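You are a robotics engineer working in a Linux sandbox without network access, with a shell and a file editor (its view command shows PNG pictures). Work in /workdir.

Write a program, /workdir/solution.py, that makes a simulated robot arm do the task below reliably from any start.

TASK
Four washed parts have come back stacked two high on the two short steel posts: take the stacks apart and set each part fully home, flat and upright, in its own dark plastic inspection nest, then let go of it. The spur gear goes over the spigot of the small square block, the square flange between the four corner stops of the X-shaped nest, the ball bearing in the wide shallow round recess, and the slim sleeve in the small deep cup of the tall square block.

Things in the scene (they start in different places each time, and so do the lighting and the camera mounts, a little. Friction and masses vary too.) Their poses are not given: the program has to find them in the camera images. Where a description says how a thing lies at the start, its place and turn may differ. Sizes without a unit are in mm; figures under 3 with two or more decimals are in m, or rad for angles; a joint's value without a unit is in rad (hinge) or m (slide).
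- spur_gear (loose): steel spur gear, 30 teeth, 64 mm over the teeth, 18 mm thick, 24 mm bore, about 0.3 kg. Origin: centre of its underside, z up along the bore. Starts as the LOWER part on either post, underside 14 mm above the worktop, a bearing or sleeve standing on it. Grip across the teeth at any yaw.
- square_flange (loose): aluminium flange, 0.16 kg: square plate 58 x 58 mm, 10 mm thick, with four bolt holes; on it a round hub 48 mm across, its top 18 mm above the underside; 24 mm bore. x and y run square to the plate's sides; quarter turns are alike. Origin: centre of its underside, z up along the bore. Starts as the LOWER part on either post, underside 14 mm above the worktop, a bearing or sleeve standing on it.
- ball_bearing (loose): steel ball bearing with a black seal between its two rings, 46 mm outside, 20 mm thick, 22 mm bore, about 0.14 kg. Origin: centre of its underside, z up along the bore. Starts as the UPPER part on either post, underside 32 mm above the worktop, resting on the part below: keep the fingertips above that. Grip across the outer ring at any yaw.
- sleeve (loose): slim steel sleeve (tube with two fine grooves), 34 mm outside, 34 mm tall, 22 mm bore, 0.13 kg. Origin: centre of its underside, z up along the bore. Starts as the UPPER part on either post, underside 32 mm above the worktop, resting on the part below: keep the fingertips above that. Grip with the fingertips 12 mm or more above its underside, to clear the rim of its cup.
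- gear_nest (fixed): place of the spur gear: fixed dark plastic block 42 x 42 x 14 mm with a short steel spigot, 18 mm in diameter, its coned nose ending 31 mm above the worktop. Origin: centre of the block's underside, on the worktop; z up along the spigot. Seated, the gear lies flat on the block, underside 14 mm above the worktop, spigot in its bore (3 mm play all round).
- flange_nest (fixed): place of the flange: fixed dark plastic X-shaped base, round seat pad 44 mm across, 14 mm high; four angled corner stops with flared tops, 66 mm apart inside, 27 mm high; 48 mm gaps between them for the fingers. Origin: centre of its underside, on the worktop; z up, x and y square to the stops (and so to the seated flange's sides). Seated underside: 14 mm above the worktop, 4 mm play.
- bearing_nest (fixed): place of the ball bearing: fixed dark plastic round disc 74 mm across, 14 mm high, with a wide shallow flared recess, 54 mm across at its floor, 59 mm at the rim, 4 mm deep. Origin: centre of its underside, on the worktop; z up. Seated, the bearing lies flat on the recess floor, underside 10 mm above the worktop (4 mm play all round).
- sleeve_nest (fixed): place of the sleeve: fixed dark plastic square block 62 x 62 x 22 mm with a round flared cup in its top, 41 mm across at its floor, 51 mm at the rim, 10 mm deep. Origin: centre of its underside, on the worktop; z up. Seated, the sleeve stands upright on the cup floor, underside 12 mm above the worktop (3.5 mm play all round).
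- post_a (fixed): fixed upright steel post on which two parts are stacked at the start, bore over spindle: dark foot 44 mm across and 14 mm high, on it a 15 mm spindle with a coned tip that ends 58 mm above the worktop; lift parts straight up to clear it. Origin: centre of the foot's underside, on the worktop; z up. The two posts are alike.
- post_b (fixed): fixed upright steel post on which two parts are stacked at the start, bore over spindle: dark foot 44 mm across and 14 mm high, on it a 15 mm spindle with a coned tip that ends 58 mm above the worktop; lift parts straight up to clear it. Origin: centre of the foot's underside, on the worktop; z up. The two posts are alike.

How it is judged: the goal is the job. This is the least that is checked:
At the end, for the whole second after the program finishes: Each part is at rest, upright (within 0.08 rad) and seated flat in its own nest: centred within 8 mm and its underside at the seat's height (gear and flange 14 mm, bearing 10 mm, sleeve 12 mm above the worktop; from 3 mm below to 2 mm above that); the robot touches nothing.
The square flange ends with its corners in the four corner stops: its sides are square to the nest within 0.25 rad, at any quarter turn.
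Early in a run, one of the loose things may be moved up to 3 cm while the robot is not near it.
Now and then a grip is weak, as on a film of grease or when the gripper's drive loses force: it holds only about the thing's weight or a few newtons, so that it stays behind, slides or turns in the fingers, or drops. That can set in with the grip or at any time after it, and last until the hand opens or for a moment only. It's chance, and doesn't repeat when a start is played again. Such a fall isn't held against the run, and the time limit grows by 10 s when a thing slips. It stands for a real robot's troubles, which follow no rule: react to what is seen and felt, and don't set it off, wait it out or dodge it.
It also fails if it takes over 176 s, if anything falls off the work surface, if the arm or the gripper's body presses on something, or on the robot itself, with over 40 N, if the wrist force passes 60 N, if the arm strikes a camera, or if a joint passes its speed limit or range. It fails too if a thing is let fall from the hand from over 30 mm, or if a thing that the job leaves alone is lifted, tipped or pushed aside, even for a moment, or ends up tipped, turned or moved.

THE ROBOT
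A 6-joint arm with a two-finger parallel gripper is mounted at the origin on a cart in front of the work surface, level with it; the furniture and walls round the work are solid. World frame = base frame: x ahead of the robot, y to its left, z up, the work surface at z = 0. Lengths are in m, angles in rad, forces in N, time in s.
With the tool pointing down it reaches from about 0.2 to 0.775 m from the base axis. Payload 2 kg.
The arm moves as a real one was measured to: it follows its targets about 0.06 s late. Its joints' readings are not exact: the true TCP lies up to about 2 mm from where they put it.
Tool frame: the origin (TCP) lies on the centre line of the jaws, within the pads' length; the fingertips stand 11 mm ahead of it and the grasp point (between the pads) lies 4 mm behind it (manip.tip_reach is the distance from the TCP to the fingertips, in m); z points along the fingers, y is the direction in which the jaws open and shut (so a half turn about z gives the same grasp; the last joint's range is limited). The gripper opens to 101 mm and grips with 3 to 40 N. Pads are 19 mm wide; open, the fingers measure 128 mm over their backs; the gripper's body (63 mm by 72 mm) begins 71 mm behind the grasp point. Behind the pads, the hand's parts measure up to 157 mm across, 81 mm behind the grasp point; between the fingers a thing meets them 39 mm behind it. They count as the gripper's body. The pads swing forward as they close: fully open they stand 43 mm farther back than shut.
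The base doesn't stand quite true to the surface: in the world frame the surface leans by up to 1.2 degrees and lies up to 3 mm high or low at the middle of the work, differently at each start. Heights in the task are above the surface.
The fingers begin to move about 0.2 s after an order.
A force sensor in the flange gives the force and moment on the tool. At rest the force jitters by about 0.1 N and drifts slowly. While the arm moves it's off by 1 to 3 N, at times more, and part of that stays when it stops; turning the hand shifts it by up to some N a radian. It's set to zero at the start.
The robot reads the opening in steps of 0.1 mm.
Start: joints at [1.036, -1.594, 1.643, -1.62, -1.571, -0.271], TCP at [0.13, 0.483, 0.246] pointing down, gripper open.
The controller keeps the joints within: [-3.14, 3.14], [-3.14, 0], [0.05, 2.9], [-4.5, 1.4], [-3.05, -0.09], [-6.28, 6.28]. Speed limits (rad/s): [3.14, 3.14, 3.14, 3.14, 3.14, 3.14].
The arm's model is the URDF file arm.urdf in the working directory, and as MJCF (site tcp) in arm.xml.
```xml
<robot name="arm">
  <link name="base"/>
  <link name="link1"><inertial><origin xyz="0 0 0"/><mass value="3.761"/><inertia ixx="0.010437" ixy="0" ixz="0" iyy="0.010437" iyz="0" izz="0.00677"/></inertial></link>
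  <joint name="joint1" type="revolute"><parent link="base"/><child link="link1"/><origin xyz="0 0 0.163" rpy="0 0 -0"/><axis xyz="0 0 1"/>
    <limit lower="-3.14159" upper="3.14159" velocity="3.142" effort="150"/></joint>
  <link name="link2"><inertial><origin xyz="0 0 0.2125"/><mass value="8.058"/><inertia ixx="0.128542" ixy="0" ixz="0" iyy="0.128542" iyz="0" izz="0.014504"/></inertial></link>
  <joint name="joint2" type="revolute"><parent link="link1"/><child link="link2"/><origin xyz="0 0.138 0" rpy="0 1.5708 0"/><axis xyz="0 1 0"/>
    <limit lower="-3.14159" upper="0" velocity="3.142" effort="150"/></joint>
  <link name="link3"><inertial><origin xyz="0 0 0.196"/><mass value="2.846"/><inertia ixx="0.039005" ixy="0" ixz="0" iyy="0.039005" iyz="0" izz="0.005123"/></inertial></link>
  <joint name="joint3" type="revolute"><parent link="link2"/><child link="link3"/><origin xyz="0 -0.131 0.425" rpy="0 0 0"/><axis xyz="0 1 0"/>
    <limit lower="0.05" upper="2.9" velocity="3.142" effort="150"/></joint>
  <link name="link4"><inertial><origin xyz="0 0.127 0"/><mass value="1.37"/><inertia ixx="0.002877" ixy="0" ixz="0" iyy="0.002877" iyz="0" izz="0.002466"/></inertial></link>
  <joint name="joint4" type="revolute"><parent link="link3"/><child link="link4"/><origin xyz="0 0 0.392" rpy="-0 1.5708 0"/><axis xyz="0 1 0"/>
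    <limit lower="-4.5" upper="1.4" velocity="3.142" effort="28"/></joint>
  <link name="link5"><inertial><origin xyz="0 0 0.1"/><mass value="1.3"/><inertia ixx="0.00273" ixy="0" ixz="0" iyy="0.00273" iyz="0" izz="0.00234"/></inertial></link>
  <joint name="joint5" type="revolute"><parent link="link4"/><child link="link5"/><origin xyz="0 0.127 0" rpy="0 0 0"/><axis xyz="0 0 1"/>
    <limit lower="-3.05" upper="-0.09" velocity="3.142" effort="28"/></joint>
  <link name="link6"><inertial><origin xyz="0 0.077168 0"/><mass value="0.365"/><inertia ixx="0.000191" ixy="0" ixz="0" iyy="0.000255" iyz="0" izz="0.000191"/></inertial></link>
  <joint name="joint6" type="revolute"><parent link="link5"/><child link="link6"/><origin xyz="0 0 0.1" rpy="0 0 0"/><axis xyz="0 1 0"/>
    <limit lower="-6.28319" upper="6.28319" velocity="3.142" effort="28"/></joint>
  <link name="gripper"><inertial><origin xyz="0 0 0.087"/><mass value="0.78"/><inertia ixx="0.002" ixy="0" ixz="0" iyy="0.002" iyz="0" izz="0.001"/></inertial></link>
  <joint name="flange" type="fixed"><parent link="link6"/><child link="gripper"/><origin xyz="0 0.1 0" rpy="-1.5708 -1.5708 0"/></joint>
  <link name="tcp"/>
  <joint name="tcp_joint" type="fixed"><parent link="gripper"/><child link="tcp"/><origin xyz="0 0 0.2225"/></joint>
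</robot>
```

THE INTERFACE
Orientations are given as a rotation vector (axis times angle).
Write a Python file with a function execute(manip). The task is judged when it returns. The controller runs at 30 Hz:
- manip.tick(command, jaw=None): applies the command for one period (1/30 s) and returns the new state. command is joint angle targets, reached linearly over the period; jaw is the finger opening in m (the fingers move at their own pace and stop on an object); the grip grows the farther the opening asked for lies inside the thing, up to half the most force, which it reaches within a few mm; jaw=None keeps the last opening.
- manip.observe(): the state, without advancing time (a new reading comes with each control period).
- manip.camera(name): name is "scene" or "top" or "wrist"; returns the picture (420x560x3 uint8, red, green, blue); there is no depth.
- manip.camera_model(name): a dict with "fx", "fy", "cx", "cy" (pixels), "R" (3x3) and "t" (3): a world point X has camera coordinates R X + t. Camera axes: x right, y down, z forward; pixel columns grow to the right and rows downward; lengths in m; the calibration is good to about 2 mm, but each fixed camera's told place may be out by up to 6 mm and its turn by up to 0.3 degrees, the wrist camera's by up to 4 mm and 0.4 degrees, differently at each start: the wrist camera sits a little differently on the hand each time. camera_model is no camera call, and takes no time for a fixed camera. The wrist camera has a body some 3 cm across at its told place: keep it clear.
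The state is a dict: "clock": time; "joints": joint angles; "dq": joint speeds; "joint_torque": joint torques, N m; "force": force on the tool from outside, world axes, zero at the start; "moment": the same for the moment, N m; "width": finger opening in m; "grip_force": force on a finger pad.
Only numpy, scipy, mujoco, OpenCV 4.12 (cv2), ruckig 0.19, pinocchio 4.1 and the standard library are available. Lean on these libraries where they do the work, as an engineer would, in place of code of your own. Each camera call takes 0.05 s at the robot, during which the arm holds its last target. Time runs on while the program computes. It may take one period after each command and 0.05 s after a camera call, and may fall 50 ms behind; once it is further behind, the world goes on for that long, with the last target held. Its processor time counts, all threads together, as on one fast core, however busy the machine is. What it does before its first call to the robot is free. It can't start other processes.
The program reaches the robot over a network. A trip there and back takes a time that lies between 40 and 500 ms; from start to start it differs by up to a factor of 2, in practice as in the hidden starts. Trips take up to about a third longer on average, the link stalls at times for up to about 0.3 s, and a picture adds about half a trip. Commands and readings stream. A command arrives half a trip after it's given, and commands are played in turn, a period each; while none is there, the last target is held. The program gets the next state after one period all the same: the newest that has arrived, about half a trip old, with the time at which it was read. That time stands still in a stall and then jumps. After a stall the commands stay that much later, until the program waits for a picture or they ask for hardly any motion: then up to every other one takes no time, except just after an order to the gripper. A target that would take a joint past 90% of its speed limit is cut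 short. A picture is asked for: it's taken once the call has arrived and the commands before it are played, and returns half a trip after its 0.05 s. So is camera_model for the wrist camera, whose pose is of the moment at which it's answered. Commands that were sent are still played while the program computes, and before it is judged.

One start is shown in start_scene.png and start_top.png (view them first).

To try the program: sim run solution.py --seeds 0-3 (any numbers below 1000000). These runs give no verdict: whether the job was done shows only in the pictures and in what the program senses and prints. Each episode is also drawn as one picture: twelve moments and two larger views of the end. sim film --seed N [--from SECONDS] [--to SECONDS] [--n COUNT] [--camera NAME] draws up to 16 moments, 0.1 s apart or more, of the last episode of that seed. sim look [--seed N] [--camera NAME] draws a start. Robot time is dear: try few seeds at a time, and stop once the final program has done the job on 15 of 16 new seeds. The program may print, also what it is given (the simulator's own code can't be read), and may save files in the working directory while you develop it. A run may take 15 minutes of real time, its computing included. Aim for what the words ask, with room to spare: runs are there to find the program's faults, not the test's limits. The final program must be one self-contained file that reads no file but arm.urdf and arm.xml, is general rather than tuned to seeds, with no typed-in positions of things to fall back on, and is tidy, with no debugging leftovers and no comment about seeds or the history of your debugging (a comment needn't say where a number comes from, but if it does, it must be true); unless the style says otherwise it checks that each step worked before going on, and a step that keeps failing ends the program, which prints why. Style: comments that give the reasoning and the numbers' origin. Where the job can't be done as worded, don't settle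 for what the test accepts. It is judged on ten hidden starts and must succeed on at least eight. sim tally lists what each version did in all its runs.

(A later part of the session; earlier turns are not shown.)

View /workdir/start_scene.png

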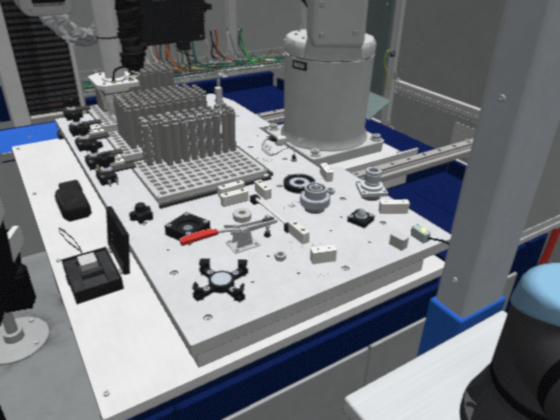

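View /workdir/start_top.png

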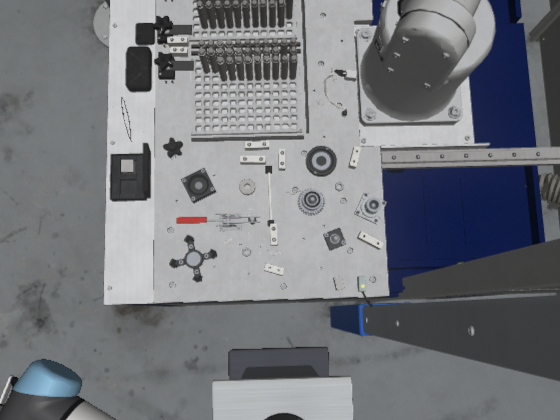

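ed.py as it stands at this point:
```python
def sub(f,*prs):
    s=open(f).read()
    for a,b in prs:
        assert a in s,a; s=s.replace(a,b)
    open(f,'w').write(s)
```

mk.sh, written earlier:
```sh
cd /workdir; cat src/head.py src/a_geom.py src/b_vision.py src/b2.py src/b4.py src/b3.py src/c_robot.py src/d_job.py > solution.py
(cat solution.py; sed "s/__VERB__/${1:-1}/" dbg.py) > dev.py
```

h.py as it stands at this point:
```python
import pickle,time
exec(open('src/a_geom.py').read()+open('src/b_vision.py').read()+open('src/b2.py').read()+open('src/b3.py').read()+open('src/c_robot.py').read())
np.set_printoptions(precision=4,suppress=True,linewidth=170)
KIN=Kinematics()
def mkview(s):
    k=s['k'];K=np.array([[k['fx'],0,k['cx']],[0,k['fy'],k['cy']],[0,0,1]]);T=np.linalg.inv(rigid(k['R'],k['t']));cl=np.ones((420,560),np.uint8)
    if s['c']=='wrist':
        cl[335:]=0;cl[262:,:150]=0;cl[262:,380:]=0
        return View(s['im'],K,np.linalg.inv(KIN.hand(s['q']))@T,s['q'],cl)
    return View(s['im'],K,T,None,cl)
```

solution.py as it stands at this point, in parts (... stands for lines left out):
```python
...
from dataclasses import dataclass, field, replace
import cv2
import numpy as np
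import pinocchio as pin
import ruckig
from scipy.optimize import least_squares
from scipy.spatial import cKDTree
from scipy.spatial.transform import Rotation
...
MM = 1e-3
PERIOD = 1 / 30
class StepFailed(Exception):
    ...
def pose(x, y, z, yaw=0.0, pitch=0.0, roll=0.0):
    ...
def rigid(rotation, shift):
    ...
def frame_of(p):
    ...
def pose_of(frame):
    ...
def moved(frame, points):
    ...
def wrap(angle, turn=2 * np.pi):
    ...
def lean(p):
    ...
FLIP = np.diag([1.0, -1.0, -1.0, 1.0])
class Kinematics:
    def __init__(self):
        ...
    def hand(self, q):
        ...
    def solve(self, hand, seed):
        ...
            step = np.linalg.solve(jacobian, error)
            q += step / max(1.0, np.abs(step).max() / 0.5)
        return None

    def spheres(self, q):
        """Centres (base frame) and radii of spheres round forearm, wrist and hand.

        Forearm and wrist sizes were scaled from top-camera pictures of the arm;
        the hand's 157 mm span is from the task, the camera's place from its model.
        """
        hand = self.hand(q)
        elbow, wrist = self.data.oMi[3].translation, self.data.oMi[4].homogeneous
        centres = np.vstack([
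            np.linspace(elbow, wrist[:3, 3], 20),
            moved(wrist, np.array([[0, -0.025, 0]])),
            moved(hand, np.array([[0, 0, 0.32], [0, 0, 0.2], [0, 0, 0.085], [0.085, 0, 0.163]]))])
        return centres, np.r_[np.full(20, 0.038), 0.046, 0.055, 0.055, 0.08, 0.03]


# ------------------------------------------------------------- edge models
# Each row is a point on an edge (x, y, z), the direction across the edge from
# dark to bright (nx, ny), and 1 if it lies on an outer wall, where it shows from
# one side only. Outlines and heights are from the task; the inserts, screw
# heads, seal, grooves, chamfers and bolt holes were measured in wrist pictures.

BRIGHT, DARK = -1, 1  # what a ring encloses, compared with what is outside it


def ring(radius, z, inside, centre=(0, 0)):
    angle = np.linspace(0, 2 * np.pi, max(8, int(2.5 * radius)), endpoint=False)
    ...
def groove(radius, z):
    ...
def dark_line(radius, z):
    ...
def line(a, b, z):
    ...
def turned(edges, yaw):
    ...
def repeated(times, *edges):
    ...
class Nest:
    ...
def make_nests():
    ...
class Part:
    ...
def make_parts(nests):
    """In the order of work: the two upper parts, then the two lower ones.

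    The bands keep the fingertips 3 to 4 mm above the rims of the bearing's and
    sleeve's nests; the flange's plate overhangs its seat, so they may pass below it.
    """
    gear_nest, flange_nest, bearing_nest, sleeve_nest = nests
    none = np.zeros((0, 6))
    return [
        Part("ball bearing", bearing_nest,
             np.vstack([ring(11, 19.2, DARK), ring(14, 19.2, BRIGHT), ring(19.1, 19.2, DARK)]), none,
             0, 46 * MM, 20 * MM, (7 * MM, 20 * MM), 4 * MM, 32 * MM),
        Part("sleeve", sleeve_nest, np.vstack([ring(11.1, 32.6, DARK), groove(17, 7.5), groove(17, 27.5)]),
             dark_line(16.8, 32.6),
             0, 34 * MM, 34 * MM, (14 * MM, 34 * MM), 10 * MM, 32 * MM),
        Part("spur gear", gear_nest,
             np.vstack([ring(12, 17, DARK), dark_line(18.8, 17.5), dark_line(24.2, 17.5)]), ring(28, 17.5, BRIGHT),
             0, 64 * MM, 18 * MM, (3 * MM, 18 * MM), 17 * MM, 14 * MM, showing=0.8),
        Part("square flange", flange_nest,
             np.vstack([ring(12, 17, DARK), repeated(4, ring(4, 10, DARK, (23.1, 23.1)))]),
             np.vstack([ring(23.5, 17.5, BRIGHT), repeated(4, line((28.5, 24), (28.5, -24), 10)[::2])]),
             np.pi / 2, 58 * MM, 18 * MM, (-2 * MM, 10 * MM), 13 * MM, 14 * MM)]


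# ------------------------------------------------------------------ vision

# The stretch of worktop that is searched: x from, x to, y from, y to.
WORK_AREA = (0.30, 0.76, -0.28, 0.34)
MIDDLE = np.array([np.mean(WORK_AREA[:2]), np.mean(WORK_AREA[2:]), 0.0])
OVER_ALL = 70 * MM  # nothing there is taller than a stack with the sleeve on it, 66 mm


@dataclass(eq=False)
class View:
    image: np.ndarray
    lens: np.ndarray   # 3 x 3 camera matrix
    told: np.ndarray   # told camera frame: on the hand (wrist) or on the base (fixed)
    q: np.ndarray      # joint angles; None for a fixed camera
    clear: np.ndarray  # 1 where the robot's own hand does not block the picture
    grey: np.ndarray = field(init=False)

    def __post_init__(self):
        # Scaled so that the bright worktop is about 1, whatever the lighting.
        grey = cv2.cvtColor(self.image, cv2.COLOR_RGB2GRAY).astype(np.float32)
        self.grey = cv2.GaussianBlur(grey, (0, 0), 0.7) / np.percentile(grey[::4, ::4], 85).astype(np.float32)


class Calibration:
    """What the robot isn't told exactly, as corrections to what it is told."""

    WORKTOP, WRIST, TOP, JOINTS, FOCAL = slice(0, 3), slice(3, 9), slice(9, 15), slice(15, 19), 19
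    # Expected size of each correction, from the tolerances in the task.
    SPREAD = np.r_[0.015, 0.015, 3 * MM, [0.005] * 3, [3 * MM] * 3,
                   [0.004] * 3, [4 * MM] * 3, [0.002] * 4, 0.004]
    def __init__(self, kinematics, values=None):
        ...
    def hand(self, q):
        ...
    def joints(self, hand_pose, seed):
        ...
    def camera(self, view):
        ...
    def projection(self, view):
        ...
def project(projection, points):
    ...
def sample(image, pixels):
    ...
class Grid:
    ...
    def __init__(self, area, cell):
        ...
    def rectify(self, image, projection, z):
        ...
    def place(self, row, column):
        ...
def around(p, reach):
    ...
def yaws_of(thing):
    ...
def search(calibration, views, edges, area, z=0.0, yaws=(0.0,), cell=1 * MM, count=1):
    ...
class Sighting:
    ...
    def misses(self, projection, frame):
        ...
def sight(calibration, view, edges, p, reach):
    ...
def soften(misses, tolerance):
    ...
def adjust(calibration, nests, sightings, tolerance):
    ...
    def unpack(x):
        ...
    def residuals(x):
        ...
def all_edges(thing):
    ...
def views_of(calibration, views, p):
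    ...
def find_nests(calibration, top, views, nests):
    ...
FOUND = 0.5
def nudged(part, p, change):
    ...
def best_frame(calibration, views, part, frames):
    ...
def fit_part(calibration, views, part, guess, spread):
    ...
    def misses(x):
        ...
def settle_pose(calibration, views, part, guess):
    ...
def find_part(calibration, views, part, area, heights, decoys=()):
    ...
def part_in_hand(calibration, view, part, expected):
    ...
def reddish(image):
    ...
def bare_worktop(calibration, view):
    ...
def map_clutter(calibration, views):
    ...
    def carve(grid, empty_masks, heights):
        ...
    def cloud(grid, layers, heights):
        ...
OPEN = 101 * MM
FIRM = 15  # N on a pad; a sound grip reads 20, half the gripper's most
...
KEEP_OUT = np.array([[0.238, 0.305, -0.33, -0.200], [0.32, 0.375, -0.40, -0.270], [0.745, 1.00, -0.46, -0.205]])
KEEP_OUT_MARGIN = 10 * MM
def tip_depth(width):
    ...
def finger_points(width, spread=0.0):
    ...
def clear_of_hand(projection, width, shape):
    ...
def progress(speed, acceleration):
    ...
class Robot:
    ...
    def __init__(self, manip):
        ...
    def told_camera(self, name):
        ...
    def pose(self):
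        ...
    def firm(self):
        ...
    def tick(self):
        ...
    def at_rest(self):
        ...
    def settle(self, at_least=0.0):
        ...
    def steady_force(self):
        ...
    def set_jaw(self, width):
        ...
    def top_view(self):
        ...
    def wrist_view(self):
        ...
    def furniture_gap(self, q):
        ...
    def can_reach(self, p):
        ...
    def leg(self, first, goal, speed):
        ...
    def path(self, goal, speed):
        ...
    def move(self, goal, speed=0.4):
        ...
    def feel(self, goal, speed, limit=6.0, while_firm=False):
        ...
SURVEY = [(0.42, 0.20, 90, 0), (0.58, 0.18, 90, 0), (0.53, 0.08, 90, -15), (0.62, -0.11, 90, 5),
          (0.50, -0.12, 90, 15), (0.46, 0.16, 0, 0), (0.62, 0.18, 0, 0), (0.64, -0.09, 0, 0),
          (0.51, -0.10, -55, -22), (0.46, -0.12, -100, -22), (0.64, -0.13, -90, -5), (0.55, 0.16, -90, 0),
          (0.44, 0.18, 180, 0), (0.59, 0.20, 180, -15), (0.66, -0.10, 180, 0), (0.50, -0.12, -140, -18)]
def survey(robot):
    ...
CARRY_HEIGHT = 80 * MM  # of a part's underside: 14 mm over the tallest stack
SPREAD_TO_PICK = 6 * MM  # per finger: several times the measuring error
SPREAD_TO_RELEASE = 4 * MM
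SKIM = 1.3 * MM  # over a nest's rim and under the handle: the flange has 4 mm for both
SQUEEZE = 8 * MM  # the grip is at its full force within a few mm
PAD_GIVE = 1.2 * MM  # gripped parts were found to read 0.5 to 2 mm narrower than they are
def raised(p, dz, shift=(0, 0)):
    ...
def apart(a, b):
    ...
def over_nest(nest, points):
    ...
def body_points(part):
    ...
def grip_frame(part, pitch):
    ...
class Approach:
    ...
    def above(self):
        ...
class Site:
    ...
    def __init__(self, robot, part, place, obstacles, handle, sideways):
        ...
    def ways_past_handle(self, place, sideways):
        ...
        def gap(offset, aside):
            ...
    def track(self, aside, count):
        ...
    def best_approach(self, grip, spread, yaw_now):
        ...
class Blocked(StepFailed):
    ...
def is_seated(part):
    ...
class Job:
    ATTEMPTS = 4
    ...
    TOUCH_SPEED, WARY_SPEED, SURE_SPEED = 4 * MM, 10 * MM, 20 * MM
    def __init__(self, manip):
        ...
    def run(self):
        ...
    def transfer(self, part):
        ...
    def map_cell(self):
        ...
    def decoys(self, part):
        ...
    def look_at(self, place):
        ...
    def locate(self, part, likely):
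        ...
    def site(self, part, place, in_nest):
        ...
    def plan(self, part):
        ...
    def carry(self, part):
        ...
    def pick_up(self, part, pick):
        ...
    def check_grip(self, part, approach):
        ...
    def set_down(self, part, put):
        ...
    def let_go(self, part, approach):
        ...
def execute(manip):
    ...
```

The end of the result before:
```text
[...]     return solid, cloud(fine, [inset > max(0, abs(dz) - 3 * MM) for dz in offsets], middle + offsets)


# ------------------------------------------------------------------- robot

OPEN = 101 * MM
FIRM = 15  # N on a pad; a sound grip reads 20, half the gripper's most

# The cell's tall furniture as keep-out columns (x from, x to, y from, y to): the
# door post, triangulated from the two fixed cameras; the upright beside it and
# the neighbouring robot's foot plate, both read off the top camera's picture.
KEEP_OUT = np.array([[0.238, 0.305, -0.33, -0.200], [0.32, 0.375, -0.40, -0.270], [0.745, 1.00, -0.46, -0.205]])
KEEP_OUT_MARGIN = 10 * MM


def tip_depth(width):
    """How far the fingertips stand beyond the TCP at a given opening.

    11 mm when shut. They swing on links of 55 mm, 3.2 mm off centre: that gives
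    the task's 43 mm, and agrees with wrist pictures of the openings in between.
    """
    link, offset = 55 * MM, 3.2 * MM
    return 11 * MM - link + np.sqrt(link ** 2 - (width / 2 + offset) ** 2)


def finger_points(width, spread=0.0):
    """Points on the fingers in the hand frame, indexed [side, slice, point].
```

```bash
cd /workdir; python3 - <<'E'
from ed import sub
sub('src/a_geom.py',("Outlines and heights are from the task; the inserts, screw\n# heads, seal, grooves, chamfers and bolt holes were measured in wrist pictures.","Overall sizes are from the task; the inserts, screw heads, seal,\n# grooves, chamfers, bolt holes and the X's arms were measured in wrist pictures."),("were scaled from top-camera pictures of the arm;","are estimates from top-camera pictures, rounded up;"),("the camera's place from its model.","the camera's place from camera_model."))
sub('src/b_vision.py',("# Expected size of each correction, from the tolerances in the task.","# Expected size of each correction: about the task's tolerances for the worktop\n    # and the cameras' mounts, and worth 1 to 2 mm for joints and focal length."))
E
sh mk.sh 0; sim run solution.py --seeds 1000-1007
```

```text
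seed 1000: ran (114.5 s, 4.26 s of it while the program computed)
  peaks (forces smoothed over 0.04 s; joint_speed as a share of its limit): {'wrist_N': 13.3, 'joint_speed': 0.58}
  printed:
    ball bearing: seated, 0.3 mm off centre
    sleeve: seated, 0.3 mm off centre
    spur gear: seated, 0.0 mm off centre
    square flange: seated, 0.6 mm off centre
    All four parts are seated.
seed 1001: ran (124.62 s, 5.17 s of it while the program computed)
  peaks (forces smoothed over 0.04 s; joint_speed as a share of its limit): {'wrist_N': 22.42, 'joint_speed': 0.55}
  printed:
    ball bearing: seated, 0.1 mm off centre
    sleeve: seated, 3.1 mm off centre
    spur gear: the grip weakened or slipped
    spur gear: seated, 0.2 mm off centre
    square flange: seated, 0.0 mm off centre
    All four parts are seated.
seed 1002: ran (115.88 s, 4.72 s of it while the program computed)
  peaks (forces smoothed over 0.04 s; joint_speed as a share of its limit): {'wrist_N': 30.8, 'joint_speed': 0.57}
  printed:
    ball bearing: seated, 0.1 mm off centre
    sleeve: seated, 0.1 mm off centre
    spur gear: seated, 0.2 mm off centre
    square flange: seated, 0.5 mm off centre
    All four parts are seated.
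seed 1003: ran (112.2 s, 4.22 s of it while the program computed)
  peaks (forces smoothed over 0.04 s; joint_speed as a share of its limit): {'wrist_N': 17.33, 'joint_speed': 0.56}
  printed:
    ball bearing: seated, 0.0 mm off centre
    sleeve: seated, 0.1 mm off centre
    spur gear: seated, 0.3 mm off centre
    square flange: seated, 0.0 mm off centre
    All four parts are seated.
seed 1004: ran (74.91 s, 4.78 s of it while the program computed)
  peaks (forces smoothed over 0.04 s; joint_speed as a share of its limit): {'wrist_N': 12.65, 'joint_speed': 0.58}
  printed:
    ball bearing: seated, 0.2 mm off centre
    square flange: seated, 0.4 mm off centre
    Stopped: the sleeve can't be moved to its nest: the clamp's handle is in the way; the spur gear is still under the sleeve
seed 1005: ran (103.4 s, 4.47 s of it while the program computed)
  peaks (forces smoothed over 0.04 s; joint_speed as a share of its limit): {'wrist_N': 13.38, 'joint_speed': 0.58}
  printed:
    ball bearing: seated, 0.1 mm off centre
    sleeve: the grip weakened or slipped
    sleeve: seated, 0.1 mm off centre
    spur gear: seated, 0.4 mm off centre
    Stopped: the square flange can't be moved to its nest: the clamp's handle is in the way
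seed 1006: ran (116.39 s, 4.08 s of it while the program computed)
  peaks (forces smoothed over 0.04 s; joint_speed as a share of its limit): {'wrist_N': 15.76, 'joint_speed': 0.55}
  printed:
    ball bearing: seated, 0.1 mm off centre
    sleeve: seated, 0.0 mm off centre
    spur gear: seated, 0.2 mm off centre
    square flange: seated, 0.3 mm off centre
    All four parts are seated.
seed 1007: ran (112.42 s, 4.13 s of it while the program computed)
  peaks (forces smoothed over 0.04 s; joint_speed as a share of its limit): {'wrist_N': 15.88, 'joint_speed': 0.56}
  printed:
    ball bearing: the grip weakened or slipped
    ball bearing: seated, 0.4 mm off centre
    sleeve: seated, 0.1 mm off centre
    spur gear: seated, 0.1 mm off centre
    square flange: seated, 0.2 mm off centre
    All four parts are seated.
seed 1000 drawn, picture: /workdir/pics/film_43_1000.png
seed 1001 drawn, picture: /workdir/pics/film_43_1001.png
seed 1002 drawn, picture: /workdir/pics/film_43_1002.png
seed 1003 drawn, picture: /workdir/pics/film_43_1003.png
seed 1004 drawn, picture: /workdir/pics/film_43_1004.png
seed 1005 drawn, picture: /workdir/pics/film_43_1005.png
seed 1006 drawn, picture: /workdir/pics/film_43_1006.png
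seed 1007 drawn, picture: /workdir/pics/film_43_1007.png
8 run
```

```bash
cd /workdir; python3 -c "
import cv2,numpy as np
I=[]
for s in (1004,1005,1001,1002):
    a=cv2.imread(f'pics/film_43_{s}.png')[675:];I.append(np.hstack([a[:450,:600],cv2.resize(a[130:330,740:1040],(675,450),interpolation=cv2.INTER_CUBIC)]))
cv2.imwrite('m.png',np.vstack(I))"
```

View /workdir/m.png

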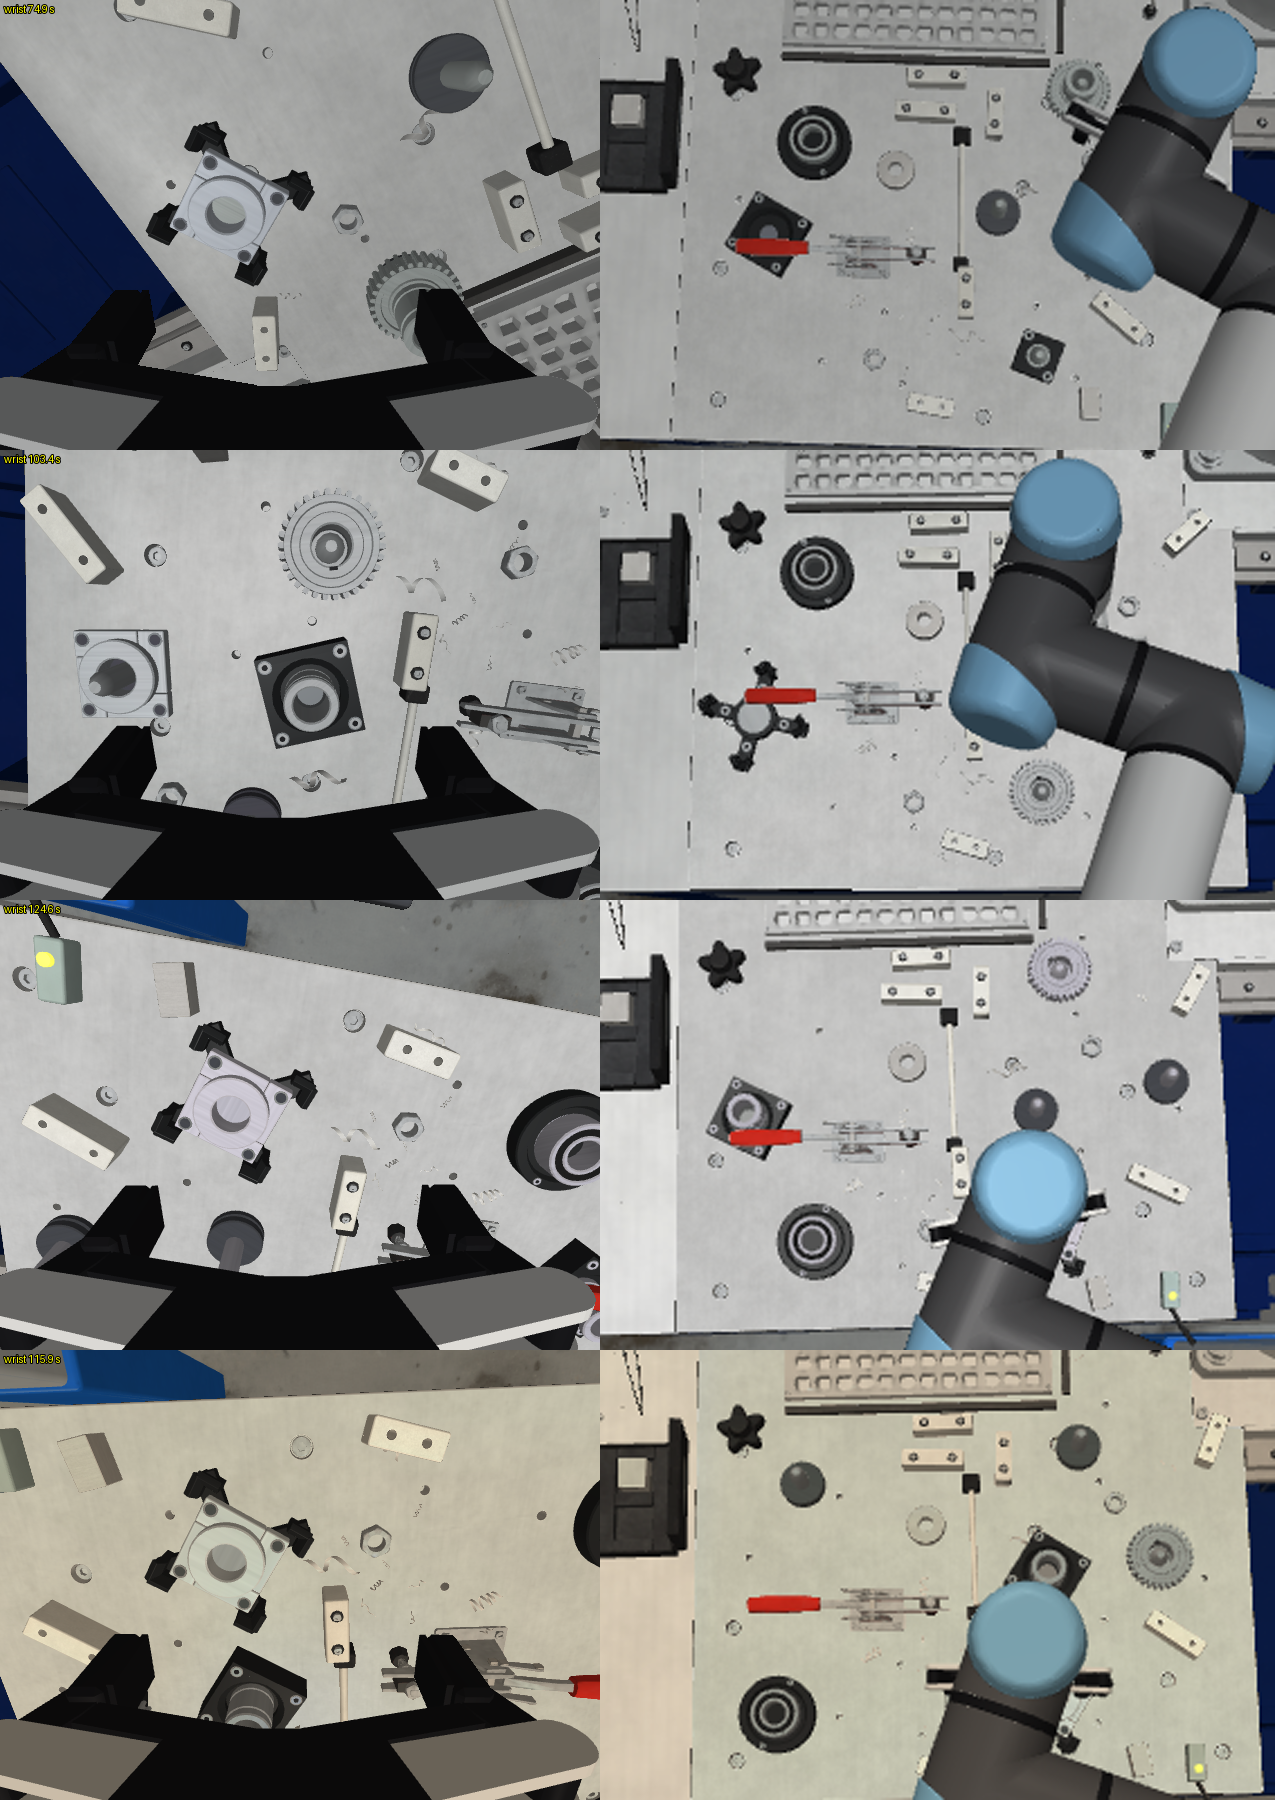

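```bash
cd /workdir; sim run solution.py --seeds 1008-1015
```

```text
seed 1008: ran (112.92 s, 4.17 s of it while the program computed)
  peaks (forces smoothed over 0.04 s; joint_speed as a share of its limit): {'wrist_N': 27.67, 'joint_speed': 0.58}
  printed:
    ball bearing: seated, 0.3 mm off centre
    sleeve: seated, 0.1 mm off centre
    spur gear: seated, 0.2 mm off centre
    square flange: seated, 0.1 mm off centre
    All four parts are seated.
seed 1009: ran (109.53 s, 4.33 s of it while the program computed)
  peaks (forces smoothed over 0.04 s; joint_speed as a share of its limit): {'wrist_N': 17.16, 'joint_speed': 0.56}
  printed:
    ball bearing: seated, 0.1 mm off centre
    sleeve: seated, 0.1 mm off centre
    spur gear: seated, 0.3 mm off centre
    square flange: seated, 0.2 mm off centre
    All four parts are seated.
seed 1010: ran (111.76 s, 4.85 s of it while the program computed)
  peaks (forces smoothed over 0.04 s; joint_speed as a share of its limit): {'wrist_N': 13.87, 'joint_speed': 0.57}
  printed:
    ball bearing: seated, 0.1 mm off centre
    sleeve: seated, 0.3 mm off centre
    spur gear: seated, 0.1 mm off centre
    square flange: seated, 0.3 mm off centre
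    All four parts are seated.
seed 1011: ran (125.42 s, 4.22 s of it while the program computed)
  peaks (forces smoothed over 0.04 s; joint_speed as a share of its limit): {'wrist_N': 13.75, 'joint_speed': 0.56}
  printed:
    ball bearing: the grip weakened or slipped
    ball bearing: the grip weakened or slipped
    ball bearing: seated, 0.2 mm off centre
    sleeve: the grip weakened or slipped
    sleeve: seated, 1.1 mm off centre
    spur gear: seated, 0.3 mm off centre
    square flange: seated, 0.2 mm off centre
    All four parts are seated.
seed 1012: ran (114.42 s, 4.12 s of it while the program computed)
  peaks (forces smoothed over 0.04 s; joint_speed as a share of its limit): {'wrist_N': 16.8, 'joint_speed': 0.55}
  printed:
    ball bearing: seated, 0.1 mm off centre
    sleeve: seated, 0.1 mm off centre
    spur gear: seated, 0.2 mm off centre
    square flange: seated, 0.2 mm off centre
    All four parts are seated.
seed 1013: ran (118.38 s, 4.51 s of it while the program computed)
  peaks (forces smoothed over 0.04 s; joint_speed as a share of its limit): {'wrist_N': 15.76, 'joint_speed': 0.55}
  printed:
    ball bearing: seated, 0.2 mm off centre
    sleeve: seated, 0.1 mm off centre
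    spur gear: seated, 0.0 mm off centre
    square flange: seated, 0.2 mm off centre
    All four parts are seated.
seed 1014: ran (96.68 s, 4.53 s of it while the program computed)
  peaks (forces smoothed over 0.04 s; joint_speed as a share of its limit): {'wrist_N': 11.69, 'joint_speed': 0.55}
  printed:
    ball bearing: seated, 0.1 mm off centre
    sleeve: seated, 0.1 mm off centre
    spur gear: seated, 0.4 mm off centre
    Stopped: the square flange can't be moved to its nest: the clamp's handle is in the way
seed 1015: ran (94.05 s, 4.86 s of it while the program computed)
  peaks (forces smoothed over 0.04 s; joint_speed as a share of its limit): {'wrist_N': 11.99, 'joint_speed': 0.55}
  printed:
    ball bearing: the grip weakened or slipped
    ball bearing: seated, 0.1 mm off centre
    sleeve: seated, 0.1 mm off centre
    spur gear: seated, 0.2 mm off centre
    Stopped: the square flange can't be moved to its nest: the clamp's handle is in the way
seed 1008 drawn, picture: /workdir/pics/film_51_1008.png
seed 1009 drawn, picture: /workdir/pics/film_51_1009.png
seed 1010 drawn, picture: /workdir/pics/film_51_1010.png
seed 1011 drawn, picture: /workdir/pics/film_51_1011.png
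seed 1012 drawn, picture: /workdir/pics/film_51_1012.png
seed 1013 drawn, picture: /workdir/pics/film_51_1013.png
seed 1014 drawn, picture: /workdir/pics/film_51_1014.png
seed 1015 drawn, picture: /workdir/pics/film_51_1015.png
8 run
```

```bash
cd /workdir; sh mk.sh 1; (cat dev.py; echo "Job.run=lambda s:(s.map_cell(),print([(p.name,p.pose[:4]) for p in s.parts[2:]],s.handle.min(0),s.handle.max(0)))") > devM.py; sim run devM.py --seeds 1005,1014,1015 | grep -v find; python3 -c "
import cv2,numpy as np
I=[]
for s in (1014,1015):
    a=cv2.imread(f'pics/film_51_{s}.png')[675:];I.append(np.hstack([a[:450,:600],cv2.resize(a[130:330,740:1040],(675,450),interpolation=cv2.INTER_CUBIC)]))
cv2.imwrite('m.png',np.vstack(I))"
```

View /workdir/m.png

```text
seed 1005: ran (29.91 s, 3.8 s of it while the program computed)
  peaks (forces smoothed over 0.04 s; joint_speed as a share of its limit): {'wrist_N': 2.16, 'joint_speed': 0.55}
  printed:
    24.8 cal [12.3  6.  -2.1 -3.1  3.1  0.6 -0.2  1.3  2.5  1.4 -2.7  1.7 -2.4 -2.6 -0.9  2.3  1.3 -2.2  1.3 -0.2] [array([ 0.423 , -0.0562,  2.7435]), array([0.4998, 0.2292, 0.5434]), array([ 0.6487,  0.1691, -0.064 ]), array([ 0.5174, -0.056 ,  0.3502])]
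    24.8 [('spur gear', array([ 0.6205, -0.0866,  0.014 ,  0.    ])), ('square flange', array([ 0.5187, -0.1795,  0.014 ,  0.1309]))] [0.5072 0.1631 0.0405] [0.5226 0.2324 0.0535]
    24.8 All four parts are seated.
    24.8 d/run_29554.pk
seed 1014: ran (30.15 s, 3.84 s of it while the program computed)
  peaks (forces smoothed over 0.04 s; joint_speed as a share of its limit): {'wrist_N': 5.31, 'joint_speed': 0.55}
  printed:
    25.0 cal [-8.4 -8.6 -2.4  2.2  4.7  4.4 -0.2 -2.1  0.8 -1.4  1.5  2.6  1.6 -0.3  2.7  1.5  1.3 -2.7  1.3 -1.1] [array([ 0.4432,  0.1043, -0.0442]), array([0.5403, 0.2303, 1.19  ]), array([ 0.6858, -0.0865,  0.0754]), array([ 0.5461, -0.066 ,  1.3437])]
    25.0 [('spur gear', array([ 0.446 , -0.0719,  0.014 ,  0.    ])), ('square flange', array([ 0.6143, -0.1493,  0.014 ,  0.6545]))] [0.5072 0.1631 0.0405] [0.5233 0.2324 0.0535]
    25.0 All four parts are seated.
    25.0 d/run_30143.pk
seed 1015: ran (32.3 s, 3.71 s of it while the program computed)
  peaks (forces smoothed over 0.04 s; joint_speed as a share of its limit): {'wrist_N': 4.8, 'joint_speed': 0.55}
  printed:
    27.2 cal [  9.8 -12.2   0.8   1.2   2.2  -2.2  -2.5  -0.6   0.4   2.4   4.1   0.2   1.6  -3.    1.5   1.5   1.8  -2.5   1.3  -2.2] [array([ 0.5544, -0.0309,  2.6948]), array([0.4992, 0.2177, 0.2227]), array([ 0.6323,  0.1871, -0.0079]), array([ 0.6448, -0.11  ,  0.4721])]
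    27.2 [('spur gear', array([ 0.5421, -0.1189,  0.014 ,  0.    ])), ('square flange', array([ 0.585 , -0.2088,  0.014 ,  0.2618]))] [0.5072 0.1638 0.0415] [0.5226 0.2317 0.0545]
    27.2 All four parts are seated.
    27.2 d/run_28664.pk
seed 1005 drawn, picture: /workdir/pics/film_54_1005.png
seed 1014 drawn, picture: /workdir/pics/film_54_1014.png
seed 1015 drawn, picture: /workdir/pics/film_54_1015.png
3 run
```

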